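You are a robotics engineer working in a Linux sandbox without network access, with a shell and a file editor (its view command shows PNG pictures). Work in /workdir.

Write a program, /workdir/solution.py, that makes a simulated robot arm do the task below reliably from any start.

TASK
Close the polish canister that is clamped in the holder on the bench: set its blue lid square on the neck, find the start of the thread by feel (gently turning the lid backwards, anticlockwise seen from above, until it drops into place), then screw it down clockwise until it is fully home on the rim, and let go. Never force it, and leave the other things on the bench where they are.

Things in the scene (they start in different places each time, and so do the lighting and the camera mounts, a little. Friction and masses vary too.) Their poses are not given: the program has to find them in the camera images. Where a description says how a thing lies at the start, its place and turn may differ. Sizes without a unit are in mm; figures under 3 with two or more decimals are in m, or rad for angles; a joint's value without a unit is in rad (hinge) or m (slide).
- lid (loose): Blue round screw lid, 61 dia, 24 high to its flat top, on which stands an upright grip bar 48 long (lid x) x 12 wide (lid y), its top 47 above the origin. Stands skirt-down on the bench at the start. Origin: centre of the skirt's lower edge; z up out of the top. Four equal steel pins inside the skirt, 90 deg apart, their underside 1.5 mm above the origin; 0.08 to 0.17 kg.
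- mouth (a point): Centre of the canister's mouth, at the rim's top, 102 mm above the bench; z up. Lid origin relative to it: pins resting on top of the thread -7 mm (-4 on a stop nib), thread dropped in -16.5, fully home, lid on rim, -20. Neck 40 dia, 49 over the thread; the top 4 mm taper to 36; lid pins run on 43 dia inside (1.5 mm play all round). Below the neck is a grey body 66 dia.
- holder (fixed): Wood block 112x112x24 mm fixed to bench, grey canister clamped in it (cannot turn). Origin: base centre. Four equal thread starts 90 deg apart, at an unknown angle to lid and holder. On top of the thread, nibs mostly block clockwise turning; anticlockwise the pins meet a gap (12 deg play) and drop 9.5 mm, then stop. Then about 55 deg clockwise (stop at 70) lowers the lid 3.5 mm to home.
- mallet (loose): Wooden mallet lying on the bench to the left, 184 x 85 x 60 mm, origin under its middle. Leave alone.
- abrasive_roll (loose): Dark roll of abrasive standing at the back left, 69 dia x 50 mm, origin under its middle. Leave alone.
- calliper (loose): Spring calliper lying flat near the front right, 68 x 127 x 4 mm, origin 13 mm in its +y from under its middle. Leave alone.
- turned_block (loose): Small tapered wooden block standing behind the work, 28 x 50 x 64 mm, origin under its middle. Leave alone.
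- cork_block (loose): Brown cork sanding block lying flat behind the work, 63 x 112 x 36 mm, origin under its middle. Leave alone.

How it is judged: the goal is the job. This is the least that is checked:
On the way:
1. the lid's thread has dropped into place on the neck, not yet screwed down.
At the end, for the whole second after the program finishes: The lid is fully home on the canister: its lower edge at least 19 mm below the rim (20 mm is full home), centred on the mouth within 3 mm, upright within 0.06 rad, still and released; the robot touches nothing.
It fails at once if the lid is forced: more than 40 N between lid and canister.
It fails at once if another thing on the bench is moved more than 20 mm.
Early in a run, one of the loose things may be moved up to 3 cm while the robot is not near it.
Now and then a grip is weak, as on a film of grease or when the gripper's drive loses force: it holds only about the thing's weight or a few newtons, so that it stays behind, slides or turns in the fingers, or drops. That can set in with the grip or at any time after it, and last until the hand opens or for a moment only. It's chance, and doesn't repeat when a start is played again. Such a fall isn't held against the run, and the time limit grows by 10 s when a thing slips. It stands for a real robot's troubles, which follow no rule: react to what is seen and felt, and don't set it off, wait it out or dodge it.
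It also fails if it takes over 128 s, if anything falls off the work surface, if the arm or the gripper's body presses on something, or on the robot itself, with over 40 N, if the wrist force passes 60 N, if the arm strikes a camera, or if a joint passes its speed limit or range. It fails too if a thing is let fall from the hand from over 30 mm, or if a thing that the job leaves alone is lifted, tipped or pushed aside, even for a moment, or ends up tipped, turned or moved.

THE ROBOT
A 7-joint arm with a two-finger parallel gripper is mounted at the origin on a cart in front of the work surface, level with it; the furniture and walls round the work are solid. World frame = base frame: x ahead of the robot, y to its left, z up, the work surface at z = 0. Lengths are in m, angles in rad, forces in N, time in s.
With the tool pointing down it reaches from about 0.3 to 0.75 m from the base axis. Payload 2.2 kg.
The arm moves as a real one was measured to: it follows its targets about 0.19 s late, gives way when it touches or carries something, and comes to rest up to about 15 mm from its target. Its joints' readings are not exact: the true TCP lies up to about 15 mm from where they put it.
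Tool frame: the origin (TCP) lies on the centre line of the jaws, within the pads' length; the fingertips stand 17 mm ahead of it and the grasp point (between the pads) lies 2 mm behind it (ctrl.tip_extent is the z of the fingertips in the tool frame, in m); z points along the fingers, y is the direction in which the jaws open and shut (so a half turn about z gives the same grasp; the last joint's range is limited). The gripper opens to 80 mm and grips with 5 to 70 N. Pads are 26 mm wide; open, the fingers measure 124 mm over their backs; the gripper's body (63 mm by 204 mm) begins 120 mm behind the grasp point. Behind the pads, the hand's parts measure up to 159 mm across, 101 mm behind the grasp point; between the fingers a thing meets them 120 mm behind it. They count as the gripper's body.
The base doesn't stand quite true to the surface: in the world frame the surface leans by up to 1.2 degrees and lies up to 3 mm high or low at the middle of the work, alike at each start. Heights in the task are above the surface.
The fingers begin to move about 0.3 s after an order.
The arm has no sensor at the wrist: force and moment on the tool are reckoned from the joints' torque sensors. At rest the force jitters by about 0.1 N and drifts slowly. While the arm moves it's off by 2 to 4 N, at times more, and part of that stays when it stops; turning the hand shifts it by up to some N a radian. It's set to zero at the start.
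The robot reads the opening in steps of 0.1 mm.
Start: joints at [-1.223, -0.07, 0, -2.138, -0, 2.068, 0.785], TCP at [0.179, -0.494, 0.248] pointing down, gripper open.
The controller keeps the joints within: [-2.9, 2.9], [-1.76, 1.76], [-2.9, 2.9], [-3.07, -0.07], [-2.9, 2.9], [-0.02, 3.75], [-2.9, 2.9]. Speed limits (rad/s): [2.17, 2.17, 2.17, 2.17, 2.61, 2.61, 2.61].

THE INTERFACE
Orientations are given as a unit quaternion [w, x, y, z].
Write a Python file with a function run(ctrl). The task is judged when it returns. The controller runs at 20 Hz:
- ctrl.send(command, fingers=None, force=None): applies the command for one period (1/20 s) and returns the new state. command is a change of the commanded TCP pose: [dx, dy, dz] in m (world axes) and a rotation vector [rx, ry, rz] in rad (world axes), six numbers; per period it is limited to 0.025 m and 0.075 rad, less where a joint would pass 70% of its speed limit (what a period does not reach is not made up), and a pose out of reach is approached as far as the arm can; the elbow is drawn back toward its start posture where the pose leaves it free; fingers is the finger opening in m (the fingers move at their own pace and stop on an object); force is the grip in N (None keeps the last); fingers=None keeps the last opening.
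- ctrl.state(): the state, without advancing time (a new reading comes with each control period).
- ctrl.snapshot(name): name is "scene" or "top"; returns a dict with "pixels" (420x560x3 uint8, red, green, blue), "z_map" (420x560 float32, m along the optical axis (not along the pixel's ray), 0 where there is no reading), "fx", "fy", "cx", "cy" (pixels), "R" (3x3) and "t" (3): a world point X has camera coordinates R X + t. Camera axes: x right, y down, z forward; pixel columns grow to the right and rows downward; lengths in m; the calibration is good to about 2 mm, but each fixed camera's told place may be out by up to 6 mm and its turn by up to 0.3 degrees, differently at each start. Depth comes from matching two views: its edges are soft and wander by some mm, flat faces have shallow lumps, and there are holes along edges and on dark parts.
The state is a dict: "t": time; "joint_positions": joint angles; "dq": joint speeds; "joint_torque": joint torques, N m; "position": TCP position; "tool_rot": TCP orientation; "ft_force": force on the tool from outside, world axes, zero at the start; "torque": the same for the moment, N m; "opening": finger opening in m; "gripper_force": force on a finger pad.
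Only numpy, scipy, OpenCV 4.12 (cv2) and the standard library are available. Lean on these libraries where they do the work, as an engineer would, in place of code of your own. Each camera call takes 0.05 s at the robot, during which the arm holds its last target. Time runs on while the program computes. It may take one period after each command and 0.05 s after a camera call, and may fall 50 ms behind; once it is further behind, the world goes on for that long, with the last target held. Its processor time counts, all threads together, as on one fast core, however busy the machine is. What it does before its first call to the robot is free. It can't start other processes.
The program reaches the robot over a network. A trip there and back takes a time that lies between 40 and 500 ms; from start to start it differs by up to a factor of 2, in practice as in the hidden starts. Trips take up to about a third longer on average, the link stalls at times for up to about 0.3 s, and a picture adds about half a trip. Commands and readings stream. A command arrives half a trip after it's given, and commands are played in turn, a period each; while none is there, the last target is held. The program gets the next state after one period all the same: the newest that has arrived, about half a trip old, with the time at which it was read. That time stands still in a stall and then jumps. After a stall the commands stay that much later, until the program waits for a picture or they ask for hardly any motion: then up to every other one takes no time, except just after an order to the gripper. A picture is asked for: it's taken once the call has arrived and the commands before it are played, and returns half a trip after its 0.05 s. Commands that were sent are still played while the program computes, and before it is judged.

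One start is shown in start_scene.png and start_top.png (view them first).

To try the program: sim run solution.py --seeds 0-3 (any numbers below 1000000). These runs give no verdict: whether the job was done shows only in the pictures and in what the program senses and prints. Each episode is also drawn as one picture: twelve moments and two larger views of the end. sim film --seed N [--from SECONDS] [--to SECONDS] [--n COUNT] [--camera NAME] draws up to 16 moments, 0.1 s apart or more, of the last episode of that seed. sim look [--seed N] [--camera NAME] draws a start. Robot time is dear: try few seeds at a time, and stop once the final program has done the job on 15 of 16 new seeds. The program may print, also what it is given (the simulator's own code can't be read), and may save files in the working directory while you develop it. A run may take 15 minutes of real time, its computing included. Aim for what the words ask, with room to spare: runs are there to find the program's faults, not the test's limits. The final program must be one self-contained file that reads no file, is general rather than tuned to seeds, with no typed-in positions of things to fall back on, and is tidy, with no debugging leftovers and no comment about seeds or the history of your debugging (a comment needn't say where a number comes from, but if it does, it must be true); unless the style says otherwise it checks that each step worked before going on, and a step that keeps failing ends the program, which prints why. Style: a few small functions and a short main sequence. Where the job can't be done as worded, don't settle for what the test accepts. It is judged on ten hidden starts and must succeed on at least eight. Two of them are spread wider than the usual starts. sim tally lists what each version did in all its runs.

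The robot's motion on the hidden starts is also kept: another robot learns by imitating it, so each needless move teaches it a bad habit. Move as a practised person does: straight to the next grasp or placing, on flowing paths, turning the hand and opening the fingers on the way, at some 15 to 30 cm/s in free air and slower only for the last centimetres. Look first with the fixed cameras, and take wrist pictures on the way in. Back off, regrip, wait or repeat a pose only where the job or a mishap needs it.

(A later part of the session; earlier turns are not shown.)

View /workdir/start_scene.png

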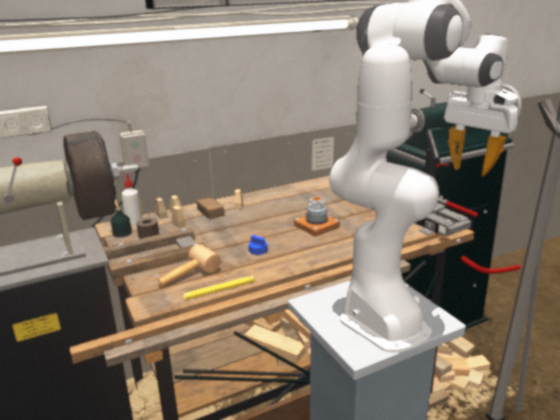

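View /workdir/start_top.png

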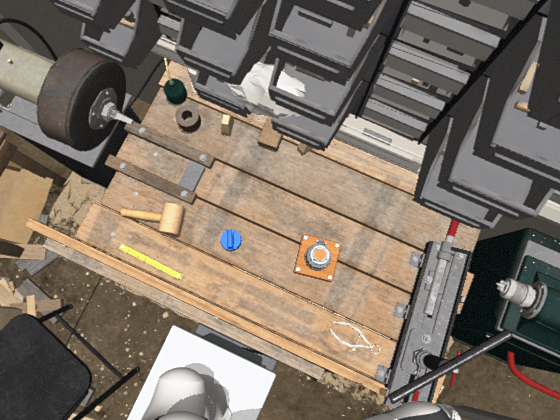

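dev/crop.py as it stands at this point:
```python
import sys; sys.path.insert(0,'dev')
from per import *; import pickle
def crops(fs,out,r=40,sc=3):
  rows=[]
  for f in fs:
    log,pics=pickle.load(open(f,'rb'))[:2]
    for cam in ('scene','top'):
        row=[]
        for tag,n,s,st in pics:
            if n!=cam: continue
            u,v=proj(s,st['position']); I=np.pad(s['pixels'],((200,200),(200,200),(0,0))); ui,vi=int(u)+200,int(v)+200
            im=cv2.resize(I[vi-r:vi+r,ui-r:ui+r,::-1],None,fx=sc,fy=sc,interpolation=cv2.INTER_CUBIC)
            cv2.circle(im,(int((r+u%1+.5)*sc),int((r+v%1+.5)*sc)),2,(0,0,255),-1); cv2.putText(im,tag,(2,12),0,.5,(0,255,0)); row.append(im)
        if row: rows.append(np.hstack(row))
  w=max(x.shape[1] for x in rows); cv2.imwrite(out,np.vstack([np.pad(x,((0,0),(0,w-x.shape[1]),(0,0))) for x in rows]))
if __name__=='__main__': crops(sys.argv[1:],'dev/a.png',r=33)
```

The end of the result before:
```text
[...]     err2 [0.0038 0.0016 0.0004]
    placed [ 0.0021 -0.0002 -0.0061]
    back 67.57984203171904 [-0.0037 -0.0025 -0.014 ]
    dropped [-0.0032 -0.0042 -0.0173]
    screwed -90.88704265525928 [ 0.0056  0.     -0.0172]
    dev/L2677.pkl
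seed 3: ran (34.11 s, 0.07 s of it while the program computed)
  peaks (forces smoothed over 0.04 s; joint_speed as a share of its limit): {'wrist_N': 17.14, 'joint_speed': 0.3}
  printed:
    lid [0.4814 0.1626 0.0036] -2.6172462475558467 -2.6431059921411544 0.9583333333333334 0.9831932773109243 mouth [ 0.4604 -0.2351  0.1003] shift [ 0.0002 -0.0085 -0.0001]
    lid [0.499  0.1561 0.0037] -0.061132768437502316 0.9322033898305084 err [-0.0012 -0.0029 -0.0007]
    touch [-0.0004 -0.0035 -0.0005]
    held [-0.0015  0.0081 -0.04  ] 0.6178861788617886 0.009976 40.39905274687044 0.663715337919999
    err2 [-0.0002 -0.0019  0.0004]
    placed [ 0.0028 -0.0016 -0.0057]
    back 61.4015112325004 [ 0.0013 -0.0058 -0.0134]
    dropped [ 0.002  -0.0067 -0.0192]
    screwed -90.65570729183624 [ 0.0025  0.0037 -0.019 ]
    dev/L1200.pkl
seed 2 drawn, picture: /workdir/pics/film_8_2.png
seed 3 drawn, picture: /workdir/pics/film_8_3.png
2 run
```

```bash
cd /workdir; python3 dev/plot.py dev/L2677.pkl 11.5 99 dev/c0.png;python3 dev/plot.py dev/L1200.pkl 11.5 99 dev/c1.png; python3 dev/crop.py dev/L2677.pkl dev/L1200.pkl
```

View /workdir/dev/c0.png

View /workdir/dev/c1.png

View /workdir/dev/a.png

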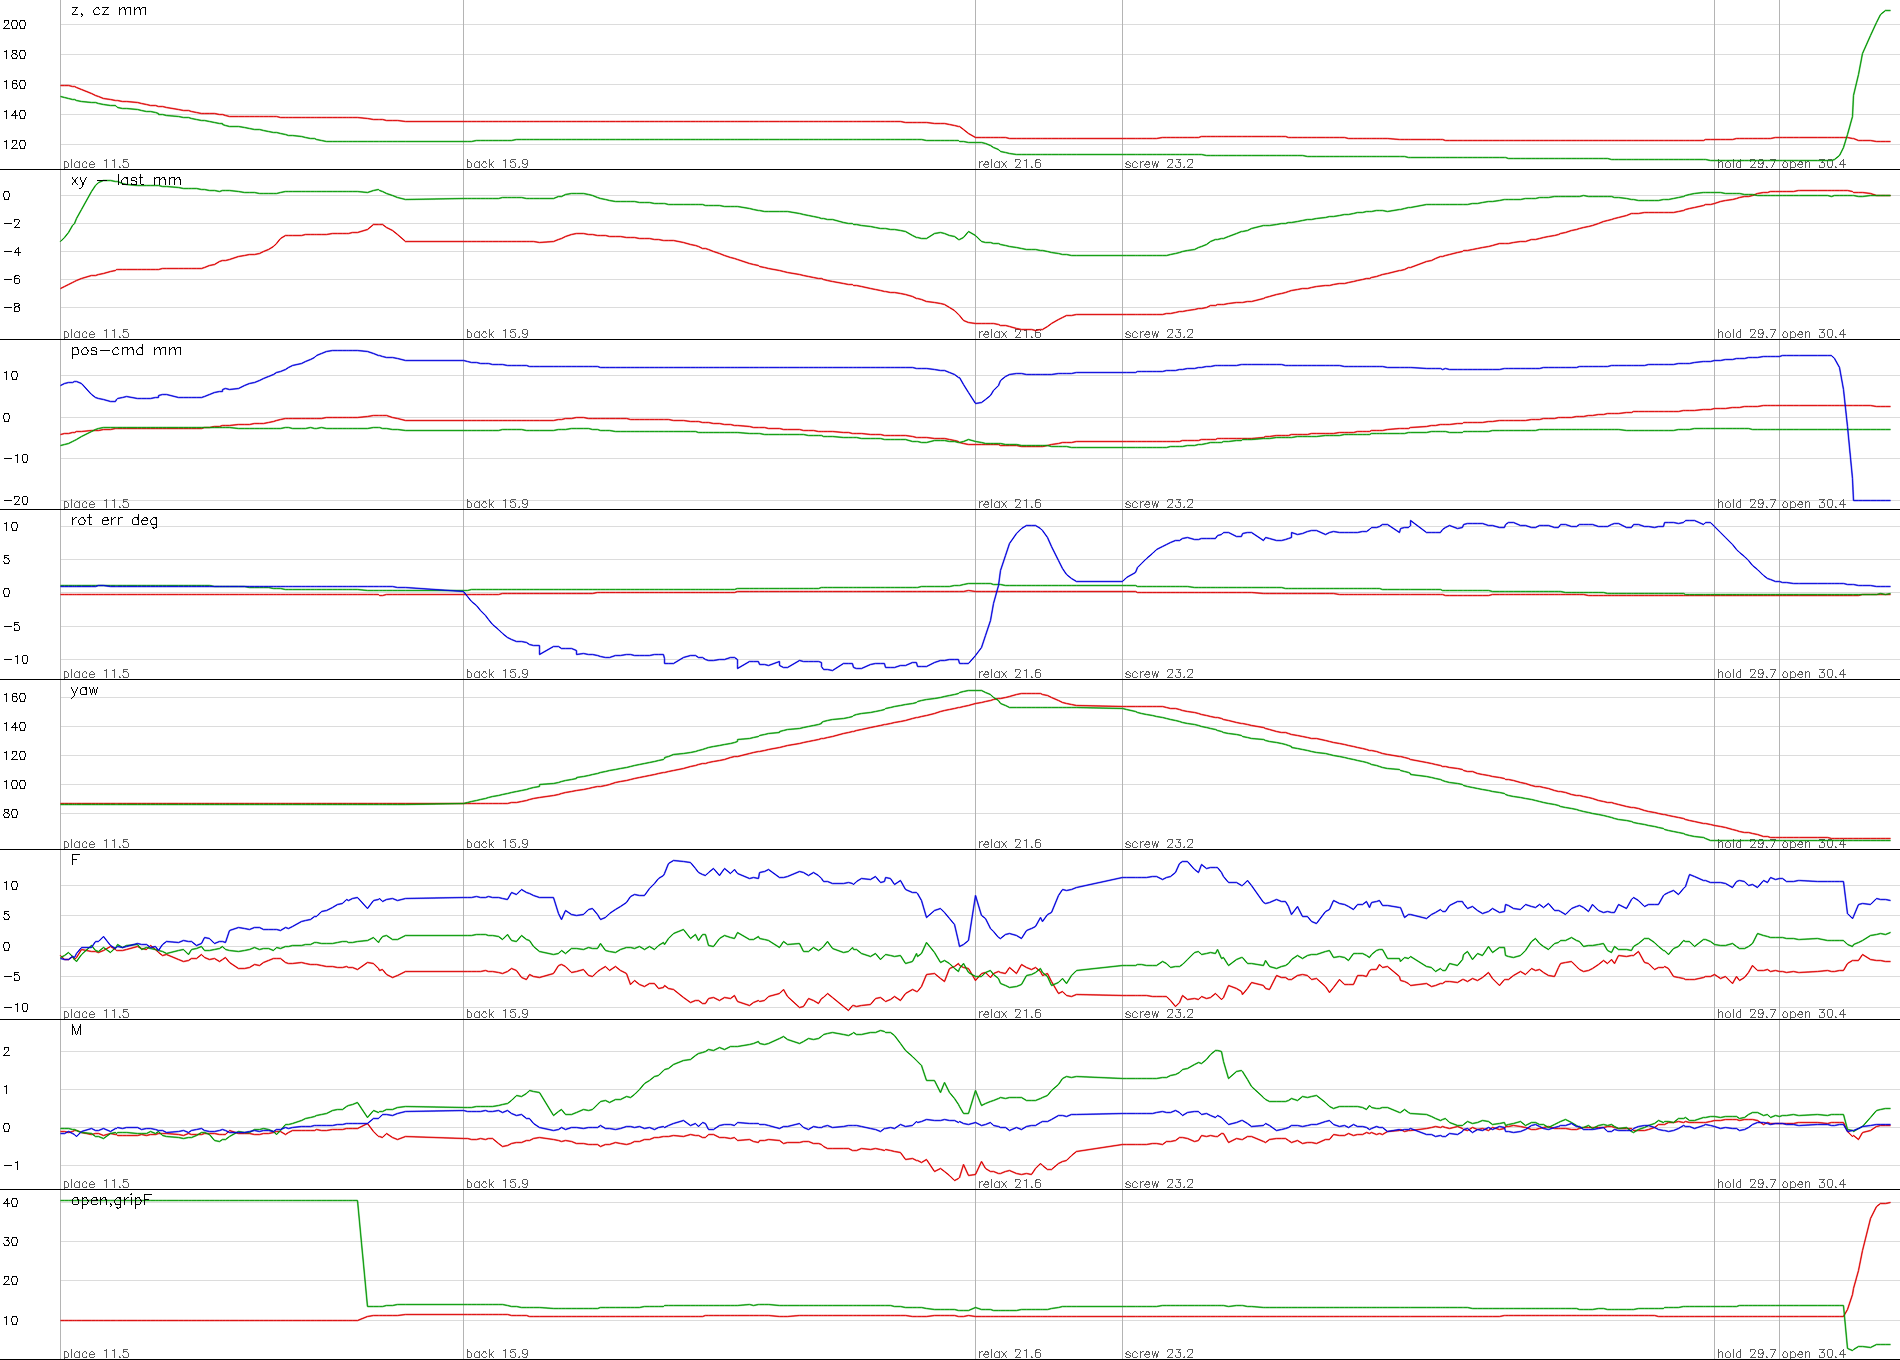

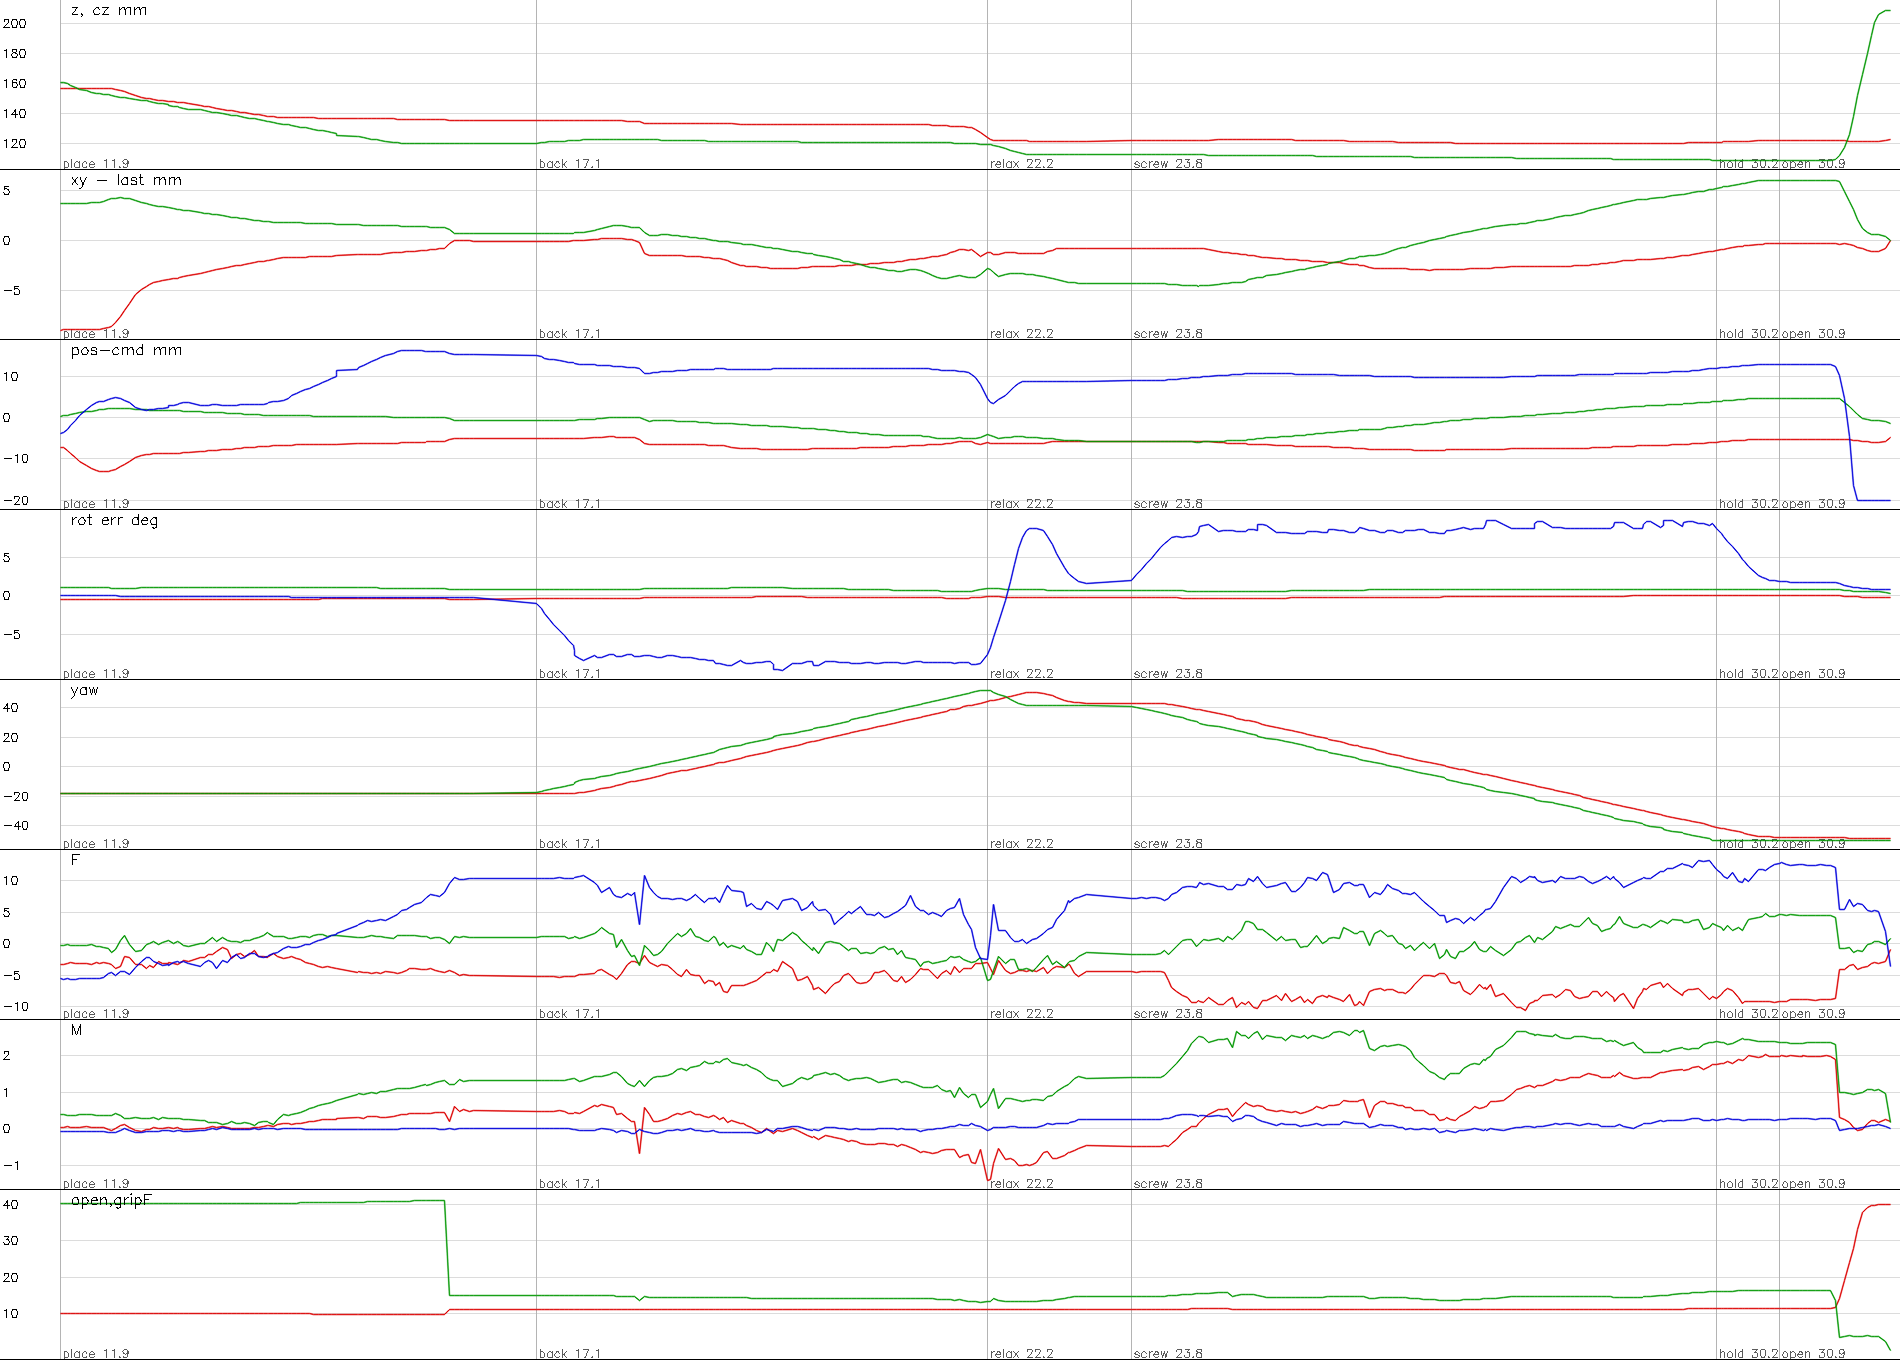

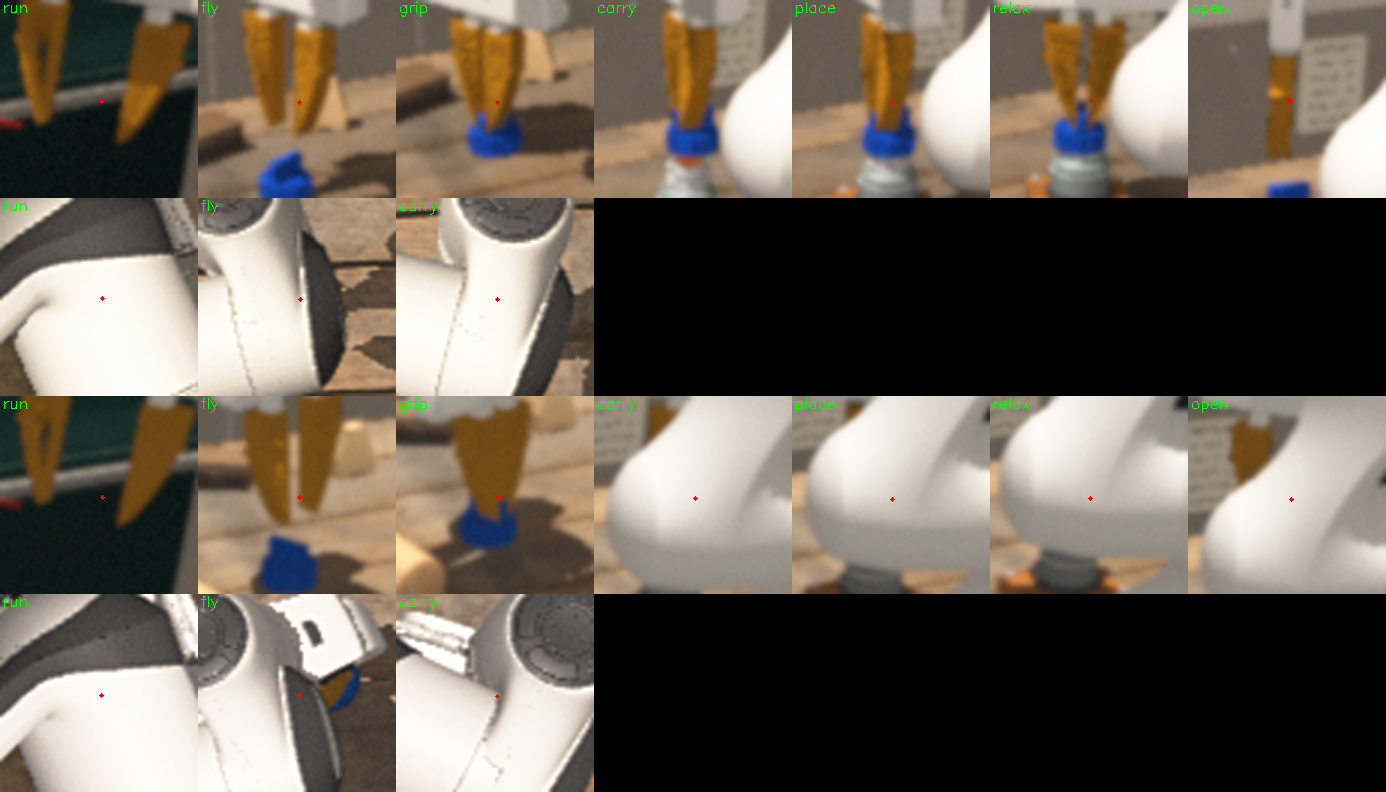

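```bash
cd /workdir; cat > dev/tab.py <<'E'
import sys,pickle,numpy as np
from scipy.spatial.transform import Rotation as Rot
np.set_printoptions(precision=2,suppress=True,linewidth=200,floatmode='fixed')
log=pickle.load(open(sys.argv[1],'rb'))[0]
log=[l for l in log if float(sys.argv[2])<=l['t']<=float(sys.argv[3])][::int(sys.argv[4])]
for l in log:
    R=Rot.from_quat(l['tool_rot'],scalar_first=True); y=lambda R:np.degrees(np.arctan2(*R.apply([1,0,0])[1::-1]))
    print('%5.2f %-6s'%(l['t'],l['tag'][:6]),'yaw %6.1f %6.1f'%(y(R),y(Rot.from_quat(l['cR']))),l['position']*1e3,(l['position']-l['cp'])*1e3,np.degrees(R.apply([0,0,1])[:2]),'op %.1f %.1f'%(l['opening']*1e3,l['gripper_force']),l['ft_force'],l['torque'],'%.2f'%l['joint_torque'][6])
E
python3 dev/tab.py dev/L2677.pkl 20.5 32 4; python3 dev/tab.py dev/L1200.pkl 21.5 32 4
```

View /workdir/pics/film_8_2.png

```text
20.53 back   yaw  140.2  150.8 [ 523.66 -134.59  135.39] [-4.30 -5.29 11.98] [0.32 1.31] op 11.1 13.8 [-8.40 -2.19 10.57] [-0.58  2.55 -0.10] -0.65
20.69 back   yaw  142.5  153.6 [ 523.53 -134.71  135.36] [-4.43 -5.41 11.96] [0.31 1.32] op 11.1 13.5 [-8.22 -1.68 10.23] [-0.62  2.42 -0.01] -0.57
20.93 back   yaw  145.9  156.4 [ 523.13 -135.23  135.15] [-4.83 -5.93 11.78] [0.29 1.33] op 11.0 13.2 [-7.49 -1.23  8.82] [-0.87  1.75  0.16] -0.38
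21.12 back   yaw  148.7  159.2 [ 522.82 -134.97  134.64] [-5.14 -5.67 11.37] [0.23 1.35] op 11.1 12.7 [-4.55 -1.06  5.97] [-1.15  1.23  0.19] -0.24
21.35 back   yaw  152.0  162.0 [ 522.22 -135.21  133.24] [-5.74 -5.91 10.31] [0.08 1.36] op 11.1 12.6 [-3.35 -3.73  3.60] [-1.37  0.77  0.18] -0.28
21.50 back   yaw  154.2  164.8 [ 521.38 -134.82  127.89] [-6.58 -5.52  6.02] [-0.25  1.42] op 11.1 12.5 [-3.69 -4.28  1.03] [-1.24  0.36  0.09] -0.36
21.74 relax  yaw  157.4  161.6 [ 521.32 -135.62  125.00] [-6.63 -6.32  5.20] [-0.33  1.39] op 11.0 12.6 [-5.05 -3.96  2.93] [-1.15  0.68  0.13] -0.35
21.91 relax  yaw  159.7  154.1 [ 521.14 -135.81  124.70] [-6.81 -6.51  9.78] [-0.36  1.40] op 11.0 12.6 [-4.47 -6.41  1.89] [-1.14  0.76  0.01] -0.48
22.14 relax  yaw  162.5  152.4 [ 520.87 -136.09  124.22] [-7.08 -6.79 10.35] [-0.41  1.41] op 11.0 12.6 [-3.46 -4.88  2.54] [-1.21  0.71  0.03] -0.38
22.32 relax  yaw  161.8  152.4 [ 520.92 -136.19  124.09] [-7.04 -6.89 10.21] [-0.40  1.41] op 11.0 12.7 [-4.73 -4.32  4.11] [-0.99  0.78  0.16] 0.70
22.54 relax  yaw  156.1  152.4 [ 521.77 -136.48  124.30] [-6.18 -7.18 10.42] [-0.24  1.36] op 11.0 13.5 [-7.42 -5.23  9.43] [-0.89  1.28  0.31] 0.59
23.19 screw  yaw  153.4  151.7 [ 521.98 -136.54  124.62] [-5.98 -7.24 10.78] [-0.19  1.35] op 11.0 13.6 [-8.09 -3.15 11.27] [-0.44  1.28  0.38] 0.69
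23.41 screw  yaw  153.4  148.9 [ 521.98 -136.54  124.63] [-5.98 -7.24 10.90] [-0.19  1.34] op 11.0 13.6 [-8.14 -3.06 11.34] [-0.44  1.28  0.38] 0.73
23.63 screw  yaw  153.1  146.1 [ 522.00 -136.55  124.66] [-5.96 -7.25 11.06] [-0.19  1.34] op 11.0 13.6 [-8.30 -2.45 11.02] [-0.43  1.30  0.42] 0.77
23.82 screw  yaw  151.3  143.3 [ 522.15 -136.34  124.91] [-5.81 -7.04 11.42] [-0.16  1.34] op 11.0 13.7 [-9.31 -3.36 13.57] [-0.24  1.43  0.40] 0.76
24.03 screw  yaw  148.5  140.5 [ 522.38 -135.99  125.27] [-5.58 -6.69 11.90] [-0.13  1.32] op 11.0 13.8 [-8.82 -0.85 12.20] [-0.34  1.69  0.42] 0.75
24.22 screw  yaw  146.0  137.7 [ 522.64 -135.42  125.55] [-5.31 -6.12 12.31] [-0.10  1.29] op 11.0 13.8 [-7.78 -1.19 13.04] [-0.24  2.02  0.27] 0.60
24.36 screw  yaw  144.0  135.0 [ 522.75 -135.17  125.61] [-5.21 -5.87 12.49] [-0.10  1.27] op 11.0 13.5 [-6.52 -3.22 10.46] [-0.39  1.28  0.08] 0.39
24.57 screw  yaw  141.2  132.2 [ 522.86 -134.73  125.61] [-5.09 -5.43 12.60] [-0.11  1.25] op 11.0 13.6 [-6.89 -2.87 10.90] [-0.22  1.26  0.10] 0.45
24.82 screw  yaw  137.6  129.4 [ 523.25 -134.37  125.52] [-4.71 -5.07 12.64] [-0.04  1.20] op 11.0 13.3 [-7.17 -3.34  7.22] [-0.32  0.68  0.06] 0.41
25.02 screw  yaw  134.8  126.6 [ 523.61 -134.20  125.28] [-4.35 -4.90 12.51] [0.04 1.16] op 11.0 13.3 [-5.46 -2.80  6.53] [-0.33  0.72  0.00] 0.37
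25.18 screw  yaw  132.7  123.8 [ 523.83 -134.04  125.11] [-4.13 -4.74 12.46] [0.06 1.14] op 11.0 13.3 [-4.72 -1.95  4.93] [-0.41  0.82  0.02] 0.33
25.43 screw  yaw  129.8  121.0 [ 524.04 -133.80  124.88] [-3.92 -4.50 12.35] [0.07 1.11] op 11.0 13.3 [-6.61 -0.90  5.73] [-0.32  0.65  0.15] 0.52
25.63 screw  yaw  127.2  118.2 [ 524.21 -133.63  124.67] [-3.75 -4.33 12.27] [0.08 1.10] op 11.0 13.2 [-6.24 -1.76  6.84] [-0.19  0.54  0.06] 0.47
25.83 screw  yaw  124.5  115.4 [ 524.45 -133.46  124.43] [-3.51 -4.16 12.15] [0.10 1.07] op 11.0 13.2 [-4.81 -1.15  6.93] [-0.18  0.54  0.04] 0.49
25.98 screw  yaw  122.4  112.6 [ 524.67 -133.35  124.27] [-3.29 -4.06 12.10] [0.13 1.05] op 11.0 13.2 [-3.74 -0.66  7.42] [-0.17  0.49  0.02] 0.41
26.24 screw  yaw  118.8  109.8 [ 525.12 -133.26  123.95] [-2.84 -3.97 11.90] [0.19 1.02] op 11.0 13.1 [-4.98 -1.92  6.41] [-0.08  0.41 -0.05] 0.35
26.37 screw  yaw  117.1  107.0 [ 525.36 -133.10  123.79] [-2.60 -3.80 11.86] [0.21 1.00] op 11.0 13.1 [-6.45 -1.72  5.30] [-0.08  0.37 -0.02] 0.35
26.64 screw  yaw  113.3  104.2 [ 525.95 -132.89  123.40] [-2.00 -3.59 11.59] [0.29 0.98] op 11.0 13.1 [-6.44 -4.08  5.57] [ 0.03  0.23 -0.22] 0.16
26.79 screw  yaw  111.4  101.4 [ 526.27 -132.91  123.25] [-1.69 -3.61 11.56] [0.34 0.97] op 11.0 13.1 [-5.80 -2.79  6.66] [-0.02  0.13 -0.14] 0.20
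26.99 screw  yaw  109.0   98.6 [ 526.55 -132.88  123.06] [-1.40 -3.58 11.49] [0.39 0.98] op 11.0 13.1 [-5.75 -0.91  6.28] [-0.07  0.16 -0.02] 0.40
27.22 screw  yaw  105.9   95.8 [ 526.84 -132.69  122.98] [-1.12 -3.39 11.54] [0.43 0.99] op 11.0 13.0 [-4.38 -0.07  5.68] [-0.06  0.17  0.01] 0.44
27.41 screw  yaw  103.3   93.0 [ 527.07 -132.56  122.94] [-0.89 -3.26 11.61] [0.47 1.01] op 11.1 12.9 [-5.45 -1.55  6.90] [ 0.03  0.06 -0.10] 0.27
27.62 screw  yaw  100.3   90.2 [ 527.22 -132.50  122.91] [-0.74 -3.20 11.71] [0.50 1.02] op 11.1 12.9 [-4.65 -0.65  6.83] [ 0.01  0.06 -0.04] 0.39
27.82 screw  yaw   97.5   87.4 [ 527.48 -132.41  122.93] [-0.48 -3.11 11.84] [0.54 1.02] op 11.1 12.9 [-4.29 -0.09  6.36] [ 0.00  0.09 -0.02] 0.37
28.02 screw  yaw   94.8   84.6 [ 527.76 -132.34  122.93] [-0.20 -3.04 11.96] [0.59 1.02] op 11.1 12.9 [-2.81  0.92  5.73] [-0.03  0.16  0.05] 0.45
28.22 screw  yaw   92.0   81.8 [ 528.10 -132.30  122.93] [ 0.14 -3.00 12.08] [0.65 1.02] op 11.1 12.8 [-3.82  0.77  6.72] [-0.03 -0.00  0.03] 0.37
28.43 screw  yaw   88.9   79.0 [ 528.50 -132.31  122.93] [ 0.54 -3.01 12.20] [0.72 1.01] op 11.1 12.8 [-3.02  0.23  5.92] [-0.01  0.04 -0.03] 0.42
28.60 screw  yaw   86.6   76.2 [ 528.82 -132.38  122.93] [ 0.86 -3.08 12.32] [0.78 0.99] op 11.1 12.8 [-2.76 -0.00  5.55] [-0.00  0.04 -0.04] 0.34
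28.82 screw  yaw   83.6   73.4 [ 529.19 -132.56  122.94] [ 1.23 -3.27 12.45] [0.85 0.97] op 11.1 12.8 [-1.47  0.05  8.00] [-0.07 -0.12 -0.02] 0.37
29.04 screw  yaw   80.5   70.6 [ 529.24 -132.63  122.94] [ 1.28 -3.33 12.58] [0.86 0.96] op 11.1 13.0 [-3.86  0.67  6.83] [0.01 0.11 0.00] 0.45
29.20 screw  yaw   78.3   67.8 [ 529.27 -132.51  122.94] [ 1.31 -3.21 12.69] [0.86 0.97] op 11.0 13.2 [-3.73 -1.28  8.87] [ 0.14  0.17 -0.11] 0.28
29.38 screw  yaw   75.9   65.0 [ 529.47 -132.27  122.99] [ 1.51 -2.97 12.86] [0.89 0.97] op 11.0 13.4 [-5.50  0.82  9.86] [0.16 0.27 0.04] 0.43
29.61 screw  yaw   72.8   62.2 [ 529.81 -132.07  123.36] [ 1.85 -2.77 13.35] [0.95 0.95] op 11.0 13.5 [-5.00  1.12 10.87] [0.13 0.25 0.07] 0.48
29.82 hold   yaw   69.8   61.5 [ 530.10 -132.08  123.76] [ 2.14 -2.78 13.78] [1.02 0.93] op 11.0 13.6 [-4.93  0.09 10.38] [ 0.20  0.30 -0.01] 0.37
30.03 hold   yaw   66.9   61.5 [ 530.38 -132.16  124.14] [ 2.42 -2.86 14.17] [1.08 0.91] op 11.0 13.6 [-5.13 -0.28 10.65] [ 0.21  0.27 -0.05] 0.35
30.24 hold   yaw   64.1   61.5 [ 530.68 -132.25  124.54] [ 2.72 -2.95 14.57] [1.15 0.89] op 11.0 13.6 [-3.90  1.85 10.78] [0.09 0.32 0.12] 0.46
30.42 open   yaw   63.1   61.5 [ 530.78 -132.27  124.67] [ 2.82 -2.97 14.70] [1.17 0.89] op 11.0 13.7 [-4.08  1.53 11.22] [0.10 0.30 0.10] 0.52
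30.62 open   yaw   62.9   61.5 [ 530.81 -132.28  124.71] [ 2.85 -2.98 14.73] [1.18 0.88] op 11.0 13.7 [-4.38  1.21 10.81] [0.12 0.31 0.06] 0.40
30.63 open   yaw   62.9   61.5 [ 530.81 -132.28  124.71] [ 2.85 -2.98 14.73] [1.18 0.88] op 11.0 13.7 [-4.39  1.14 10.83] [0.12 0.32 0.06] 0.45
31.02 open   yaw   62.8   61.5 [ 530.82 -132.29  124.72] [ 2.86 -2.99 14.22] [1.18 0.88] op 11.0 13.7 [-4.18  0.93 10.70] [0.13 0.33 0.07] 0.44
31.22 open   yaw   62.7   61.5 [ 530.75 -132.28  124.25] [  2.79  -2.98 -14.82] [1.15 0.89] op 16.5 2.4 [-2.38  0.02  4.58] [-0.22 -0.07 -0.09] 0.29
31.42 open   yaw   62.5   61.5 [ 530.63 -132.28  122.75] [  2.68  -2.98 -70.11] [1.09 0.90] op 35.8 3.2 [-2.21  1.85  6.91] [-0.08  0.26  0.06] 0.46
31.63 open   yaw   62.5   61.5 [ 530.49 -132.25  122.64] [  2.53  -2.95 -87.34] [1.07 0.90] op 39.9 3.8 [-2.56  2.29  7.63] [0.06 0.51 0.09] 0.44
21.50 back   yaw   34.9   43.6 [ 457.20 -245.77  132.51] [-6.65 -4.70 11.76] [0.13 0.41] op 11.0 14.1 [-4.06 -2.78  4.60] [-0.66  1.13 -0.02] -0.45
21.70 back   yaw   37.8   46.4 [ 457.48 -246.29  131.92] [-6.37 -5.22 11.32] [0.18 0.38] op 11.1 13.9 [-4.30 -2.65  5.33] [-0.58  1.03  0.04] -0.34
21.89 back   yaw   40.5   49.2 [ 457.95 -246.13  131.30] [-5.90 -5.06 11.02] [0.22 0.37] op 11.1 13.6 [-3.96 -2.54  4.58] [-0.73  0.97  0.09] -0.34
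22.07 back   yaw   43.2   52.0 [ 457.29 -245.92  127.65] [-6.57 -4.86  7.99] [-0.01  0.50] op 11.1 13.1 [-3.13 -2.16 -2.36] [-0.57  0.57  0.06] -0.37
22.27 relax  yaw   45.9   49.3 [ 457.43 -246.10  122.18] [-6.42 -5.03  4.23] [-0.15  0.58] op 11.0 13.5 [-2.69 -1.98  2.14] [-0.55  0.55  0.03] -0.37
22.50 relax  yaw   49.0   42.8 [ 457.59 -245.79  122.03] [-6.27 -4.72  8.12] [-0.16  0.59] op 11.1 13.3 [-4.25 -4.04  0.35] [-1.01  0.76  0.02] -0.40
22.65 relax  yaw   50.3   41.5 [ 457.58 -245.93  121.74] [-6.27 -4.86  8.70] [-0.16  0.59] op 11.1 13.4 [-4.31 -4.34  0.64] [-0.98  0.79  0.04] -0.28
22.88 relax  yaw   48.2   41.5 [ 457.90 -246.26  121.67] [-5.95 -5.19  8.62] [-0.09  0.55] op 11.1 13.7 [-3.88 -3.26  2.53] [-0.80  0.91  0.11] 0.57
23.07 relax  yaw   44.2   41.5 [ 458.05 -246.68  121.75] [-5.80 -5.61  8.70] [-0.03  0.52] op 11.1 14.4 [-3.28 -2.77  6.51] [-0.64  1.22  0.16] 0.44
23.76 screw  yaw   42.8   40.8 [ 458.04 -246.83  121.83] [-5.81 -5.76  8.81] [-0.02  0.51] op 11.1 14.7 [-4.42 -1.69  7.17] [-0.49  1.40  0.24] 0.56
23.98 screw  yaw   42.8   38.0 [ 458.05 -246.82  121.83] [-5.81 -5.75  8.93] [-0.02  0.51] op 11.1 14.7 [-4.47 -1.76  7.27] [-0.49  1.41  0.24] 0.57
24.17 screw  yaw   42.3   35.2 [ 458.05 -246.85  121.87] [-5.80 -5.78  9.10] [-0.02  0.51] op 11.3 14.9 [-5.77 -1.78  7.20] [-0.48  1.57  0.28] 0.63
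24.38 screw  yaw   40.0   32.4 [ 458.08 -247.00  122.11] [-5.78 -5.93  9.45] [0.01 0.50] op 11.3 15.3 [-8.50  0.67  9.05] [-0.03  2.13  0.39] 0.77
24.51 screw  yaw   38.5   29.6 [ 458.10 -247.04  122.24] [-5.76 -5.97  9.71] [0.02 0.49] op 11.4 15.6 [-9.18  0.08  9.78] [0.18 2.51 0.37] 0.69
24.77 screw  yaw   35.2   26.8 [ 457.69 -246.83  122.55] [-6.16 -5.76 10.13] [0.03 0.48] op 11.5 15.8 [-9.60  0.35  9.06] [0.52 2.44 0.34] 0.75
24.98 screw  yaw   32.3   24.0 [ 457.50 -246.68  122.74] [-6.35 -5.61 10.44] [0.04 0.48] op 11.3 15.1 [-9.34  2.08  9.19] [0.61 2.54 0.28] 0.62
25.16 screw  yaw   29.7   21.2 [ 457.28 -246.24  122.82] [-6.58 -5.17 10.65] [0.03 0.48] op 11.1 14.9 [-10.25   2.24  10.60] [0.63 2.65 0.24] 0.55
25.37 screw  yaw   26.6   18.4 [ 457.08 -245.88  122.68] [-6.77 -4.82 10.62] [0.01 0.49] op 11.1 14.5 [-8.14  0.55  9.28] [0.47 2.47 0.10] 0.48
25.57 screw  yaw   23.7   15.6 [ 456.91 -245.52  122.42] [-6.94 -4.45 10.49] [-0.02  0.51] op 11.1 14.4 [-8.92  0.63  8.28] [0.46 2.53 0.11] 0.47
25.76 screw  yaw   21.2   12.8 [ 456.78 -245.17  122.20] [-7.07 -4.10 10.38] [-0.05  0.52] op 11.1 14.5 [-9.44  0.48 10.36] [0.53 2.54 0.12] 0.51
25.94 screw  yaw   18.6   10.0 [ 456.69 -244.80  122.00] [-7.17 -3.73 10.31] [-0.08  0.53] op 11.1 14.6 [-8.15  0.82 10.50] [0.64 2.50 0.12] 0.48
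26.18 screw  yaw   15.4    7.2 [ 456.49 -244.32  121.75] [-7.37 -3.25 10.18] [-0.11  0.54] op 11.1 14.6 [-8.10  2.05  9.72] [0.75 2.55 0.16] 0.49
26.33 screw  yaw   13.2    4.4 [ 456.32 -244.04  121.56] [-7.53 -2.97 10.10] [-0.14  0.55] op 11.1 14.6 [-9.76  1.97  9.34] [0.79 2.67 0.14] 0.44
26.57 screw  yaw    9.8    1.6 [ 456.04 -243.73  121.25] [-7.82 -2.67  9.92] [-0.18  0.57] op 11.1 14.3 [-7.47  1.67  8.64] [0.73 2.27 0.09] 0.48
26.77 screw  yaw    7.1   -1.2 [ 456.02 -243.22  121.05] [-7.84 -2.16  9.83] [-0.21  0.58] op 11.1 14.4 [-7.68 -0.14  7.99] [0.62 2.27 0.03] 0.37
26.94 screw  yaw    4.6   -4.0 [ 455.92 -242.80  120.83] [-7.94 -1.74  9.73] [-0.24  0.59] op 11.1 14.1 [-5.78 -0.43  7.44] [ 0.49  1.84 -0.02] 0.26
27.18 screw  yaw    1.3   -6.8 [ 455.92 -242.27  120.63] [-7.93 -1.20  9.65] [-0.26  0.61] op 11.1 13.7 [-4.67 -2.37  4.41] [ 0.23  1.41 -0.09] 0.35
27.35 screw  yaw   -1.1   -9.6 [ 455.99 -241.83  120.46] [-7.87 -0.76  9.60] [-0.27  0.63] op 11.1 13.7 [-6.27 -2.29  4.05] [ 0.23  1.51 -0.10] 0.32
27.57 screw  yaw   -3.7  -12.4 [ 456.02 -241.43  120.33] [-7.83 -0.36  9.59] [-0.28  0.66] op 11.1 13.9 [-7.34  0.42  3.74] [0.59 1.77 0.01] 0.40
27.69 screw  yaw   -5.4  -15.2 [ 456.07 -241.24  120.29] [-7.79 -0.17  9.67] [-0.28  0.66] op 11.1 14.1 [-7.20 -1.21  5.48] [ 0.61  1.91 -0.04] 0.34
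27.98 screw  yaw   -9.3  -18.0 [ 456.22 -240.90  120.27] [-7.64  0.17  9.77] [-0.29  0.66] op 11.1 14.7 [-9.29 -0.97 10.72] [0.94 2.49 0.00] 0.39
28.18 screw  yaw  -12.0  -20.8 [ 456.25 -240.64  120.31] [-7.61  0.43  9.93] [-0.28  0.67] op 11.1 14.8 [-9.45  1.24 10.67] [1.17 2.59 0.07] 0.42
28.32 screw  yaw  -14.0  -23.6 [ 456.27 -240.41  120.32] [-7.59  0.66 10.07] [-0.28  0.68] op 11.1 14.8 [-8.15  0.69  9.76] [1.19 2.53 0.07] 0.38
28.57 screw  yaw  -17.6  -26.4 [ 456.29 -240.00  120.32] [-7.57  1.07 10.18] [-0.28  0.69] op 11.1 14.7 [-7.27  2.73 10.30] [1.35 2.45 0.15] 0.52
28.77 screw  yaw  -20.5  -29.2 [ 456.36 -239.61  120.30] [-7.49  1.46 10.29] [-0.28  0.71] op 11.1 14.7 [-8.53  3.42 10.53] [1.44 2.51 0.11] 0.50
28.98 screw  yaw  -23.3  -32.0 [ 456.54 -239.16  120.28] [-7.31  1.91 10.39] [-0.27  0.73] op 11.1 14.6 [-8.36  1.87 10.14] [1.39 2.47 0.05] 0.38
29.12 screw  yaw  -25.3  -34.8 [ 456.70 -238.84  120.28] [-7.16  2.23 10.51] [-0.26  0.74] op 11.1 14.5 [-9.11  2.98 10.28] [1.44 2.41 0.05] 0.39
29.38 screw  yaw  -28.9  -37.6 [ 456.93 -238.39  120.28] [-6.93  2.68 10.62] [-0.26  0.76] op 11.1 14.5 [-8.73  2.65 10.05] [1.38 2.22 0.07] 0.43
29.52 screw  yaw  -30.8  -40.4 [ 457.00 -238.27  120.28] [-6.86  2.80 10.74] [-0.26  0.76] op 11.1 14.7 [-6.67  2.59 10.28] [1.41 2.08 0.16] 0.50
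29.71 screw  yaw  -33.4  -43.2 [ 457.14 -238.06  120.36] [-6.71  3.01 10.94] [-0.24  0.76] op 11.1 15.1 [-6.24  3.26 11.96] [1.55 2.11 0.23] 0.55
29.93 screw  yaw  -36.4  -46.0 [ 457.38 -237.76  120.51] [-6.48  3.31 11.21] [-0.22  0.77] op 11.4 15.7 [-7.18  3.36 12.37] [1.62 2.15 0.25] 0.60
30.18 screw  yaw  -39.7  -48.8 [ 457.75 -237.37  120.90] [-6.11  3.70 11.72] [-0.18  0.76] op 11.4 16.0 [-8.78  2.65 13.24] [1.69 2.36 0.22] 0.62
30.32 hold   yaw  -41.8  -49.5 [ 457.99 -237.09  121.19] [-5.87  3.98 12.04] [-0.15  0.76] op 11.4 16.1 [-7.62  2.13 10.67] [1.78 2.34 0.25] 0.58
30.54 hold   yaw  -44.8  -49.5 [ 458.30 -236.72  121.59] [-5.56  4.35 12.45] [-0.11  0.76] op 11.5 16.3 [-9.39  2.10  9.77] [1.86 2.47 0.21] 0.61
30.76 hold   yaw  -47.2  -49.5 [ 458.50 -236.42  121.94] [-5.35  4.65 12.79] [-0.09  0.76] op 11.5 16.3 [-9.09  4.26 11.83] [1.97 2.38 0.25] 0.57
30.95 open   yaw  -47.7  -49.5 [ 458.52 -236.39  122.01] [-5.33  4.67 12.87] [-0.09  0.76] op 11.5 16.3 [-9.10  4.58 12.71] [1.97 2.36 0.25] 0.52
31.18 open   yaw  -47.8  -49.5 [ 458.54 -236.39  122.04] [-5.32  4.68 12.89] [-0.08  0.76] op 11.5 16.3 [-8.80  4.45 12.51] [1.98 2.34 0.27] 0.62
31.35 open   yaw  -47.8  -49.5 [ 458.53 -236.39  122.04] [-5.32  4.68 12.89] [-0.08  0.76] op 11.5 16.3 [-8.95  4.43 12.43] [1.98 2.35 0.26] 0.60
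31.57 open   yaw  -47.8  -49.5 [ 458.53 -236.39  122.03] [-5.32  4.68 12.36] [-0.08  0.76] op 11.6 13.6 [-8.64  4.21 12.01] [1.88 2.29 0.22] 0.52
31.77 open   yaw  -48.4  -49.5 [ 458.35 -239.40  121.70] [ -5.51   1.67 -16.54] [0.09 0.64] op 28.0 3.7 [-3.35 -1.45  5.97] [0.03 0.93 0.02] 0.35
31.97 open   yaw  -48.6  -49.5 [ 457.81 -241.82  121.54] [ -6.05  -0.75 -70.49] [0.19 0.57] op 39.7 3.9 [-3.15  0.09  5.09] [0.21 1.07 0.10] 0.41
```

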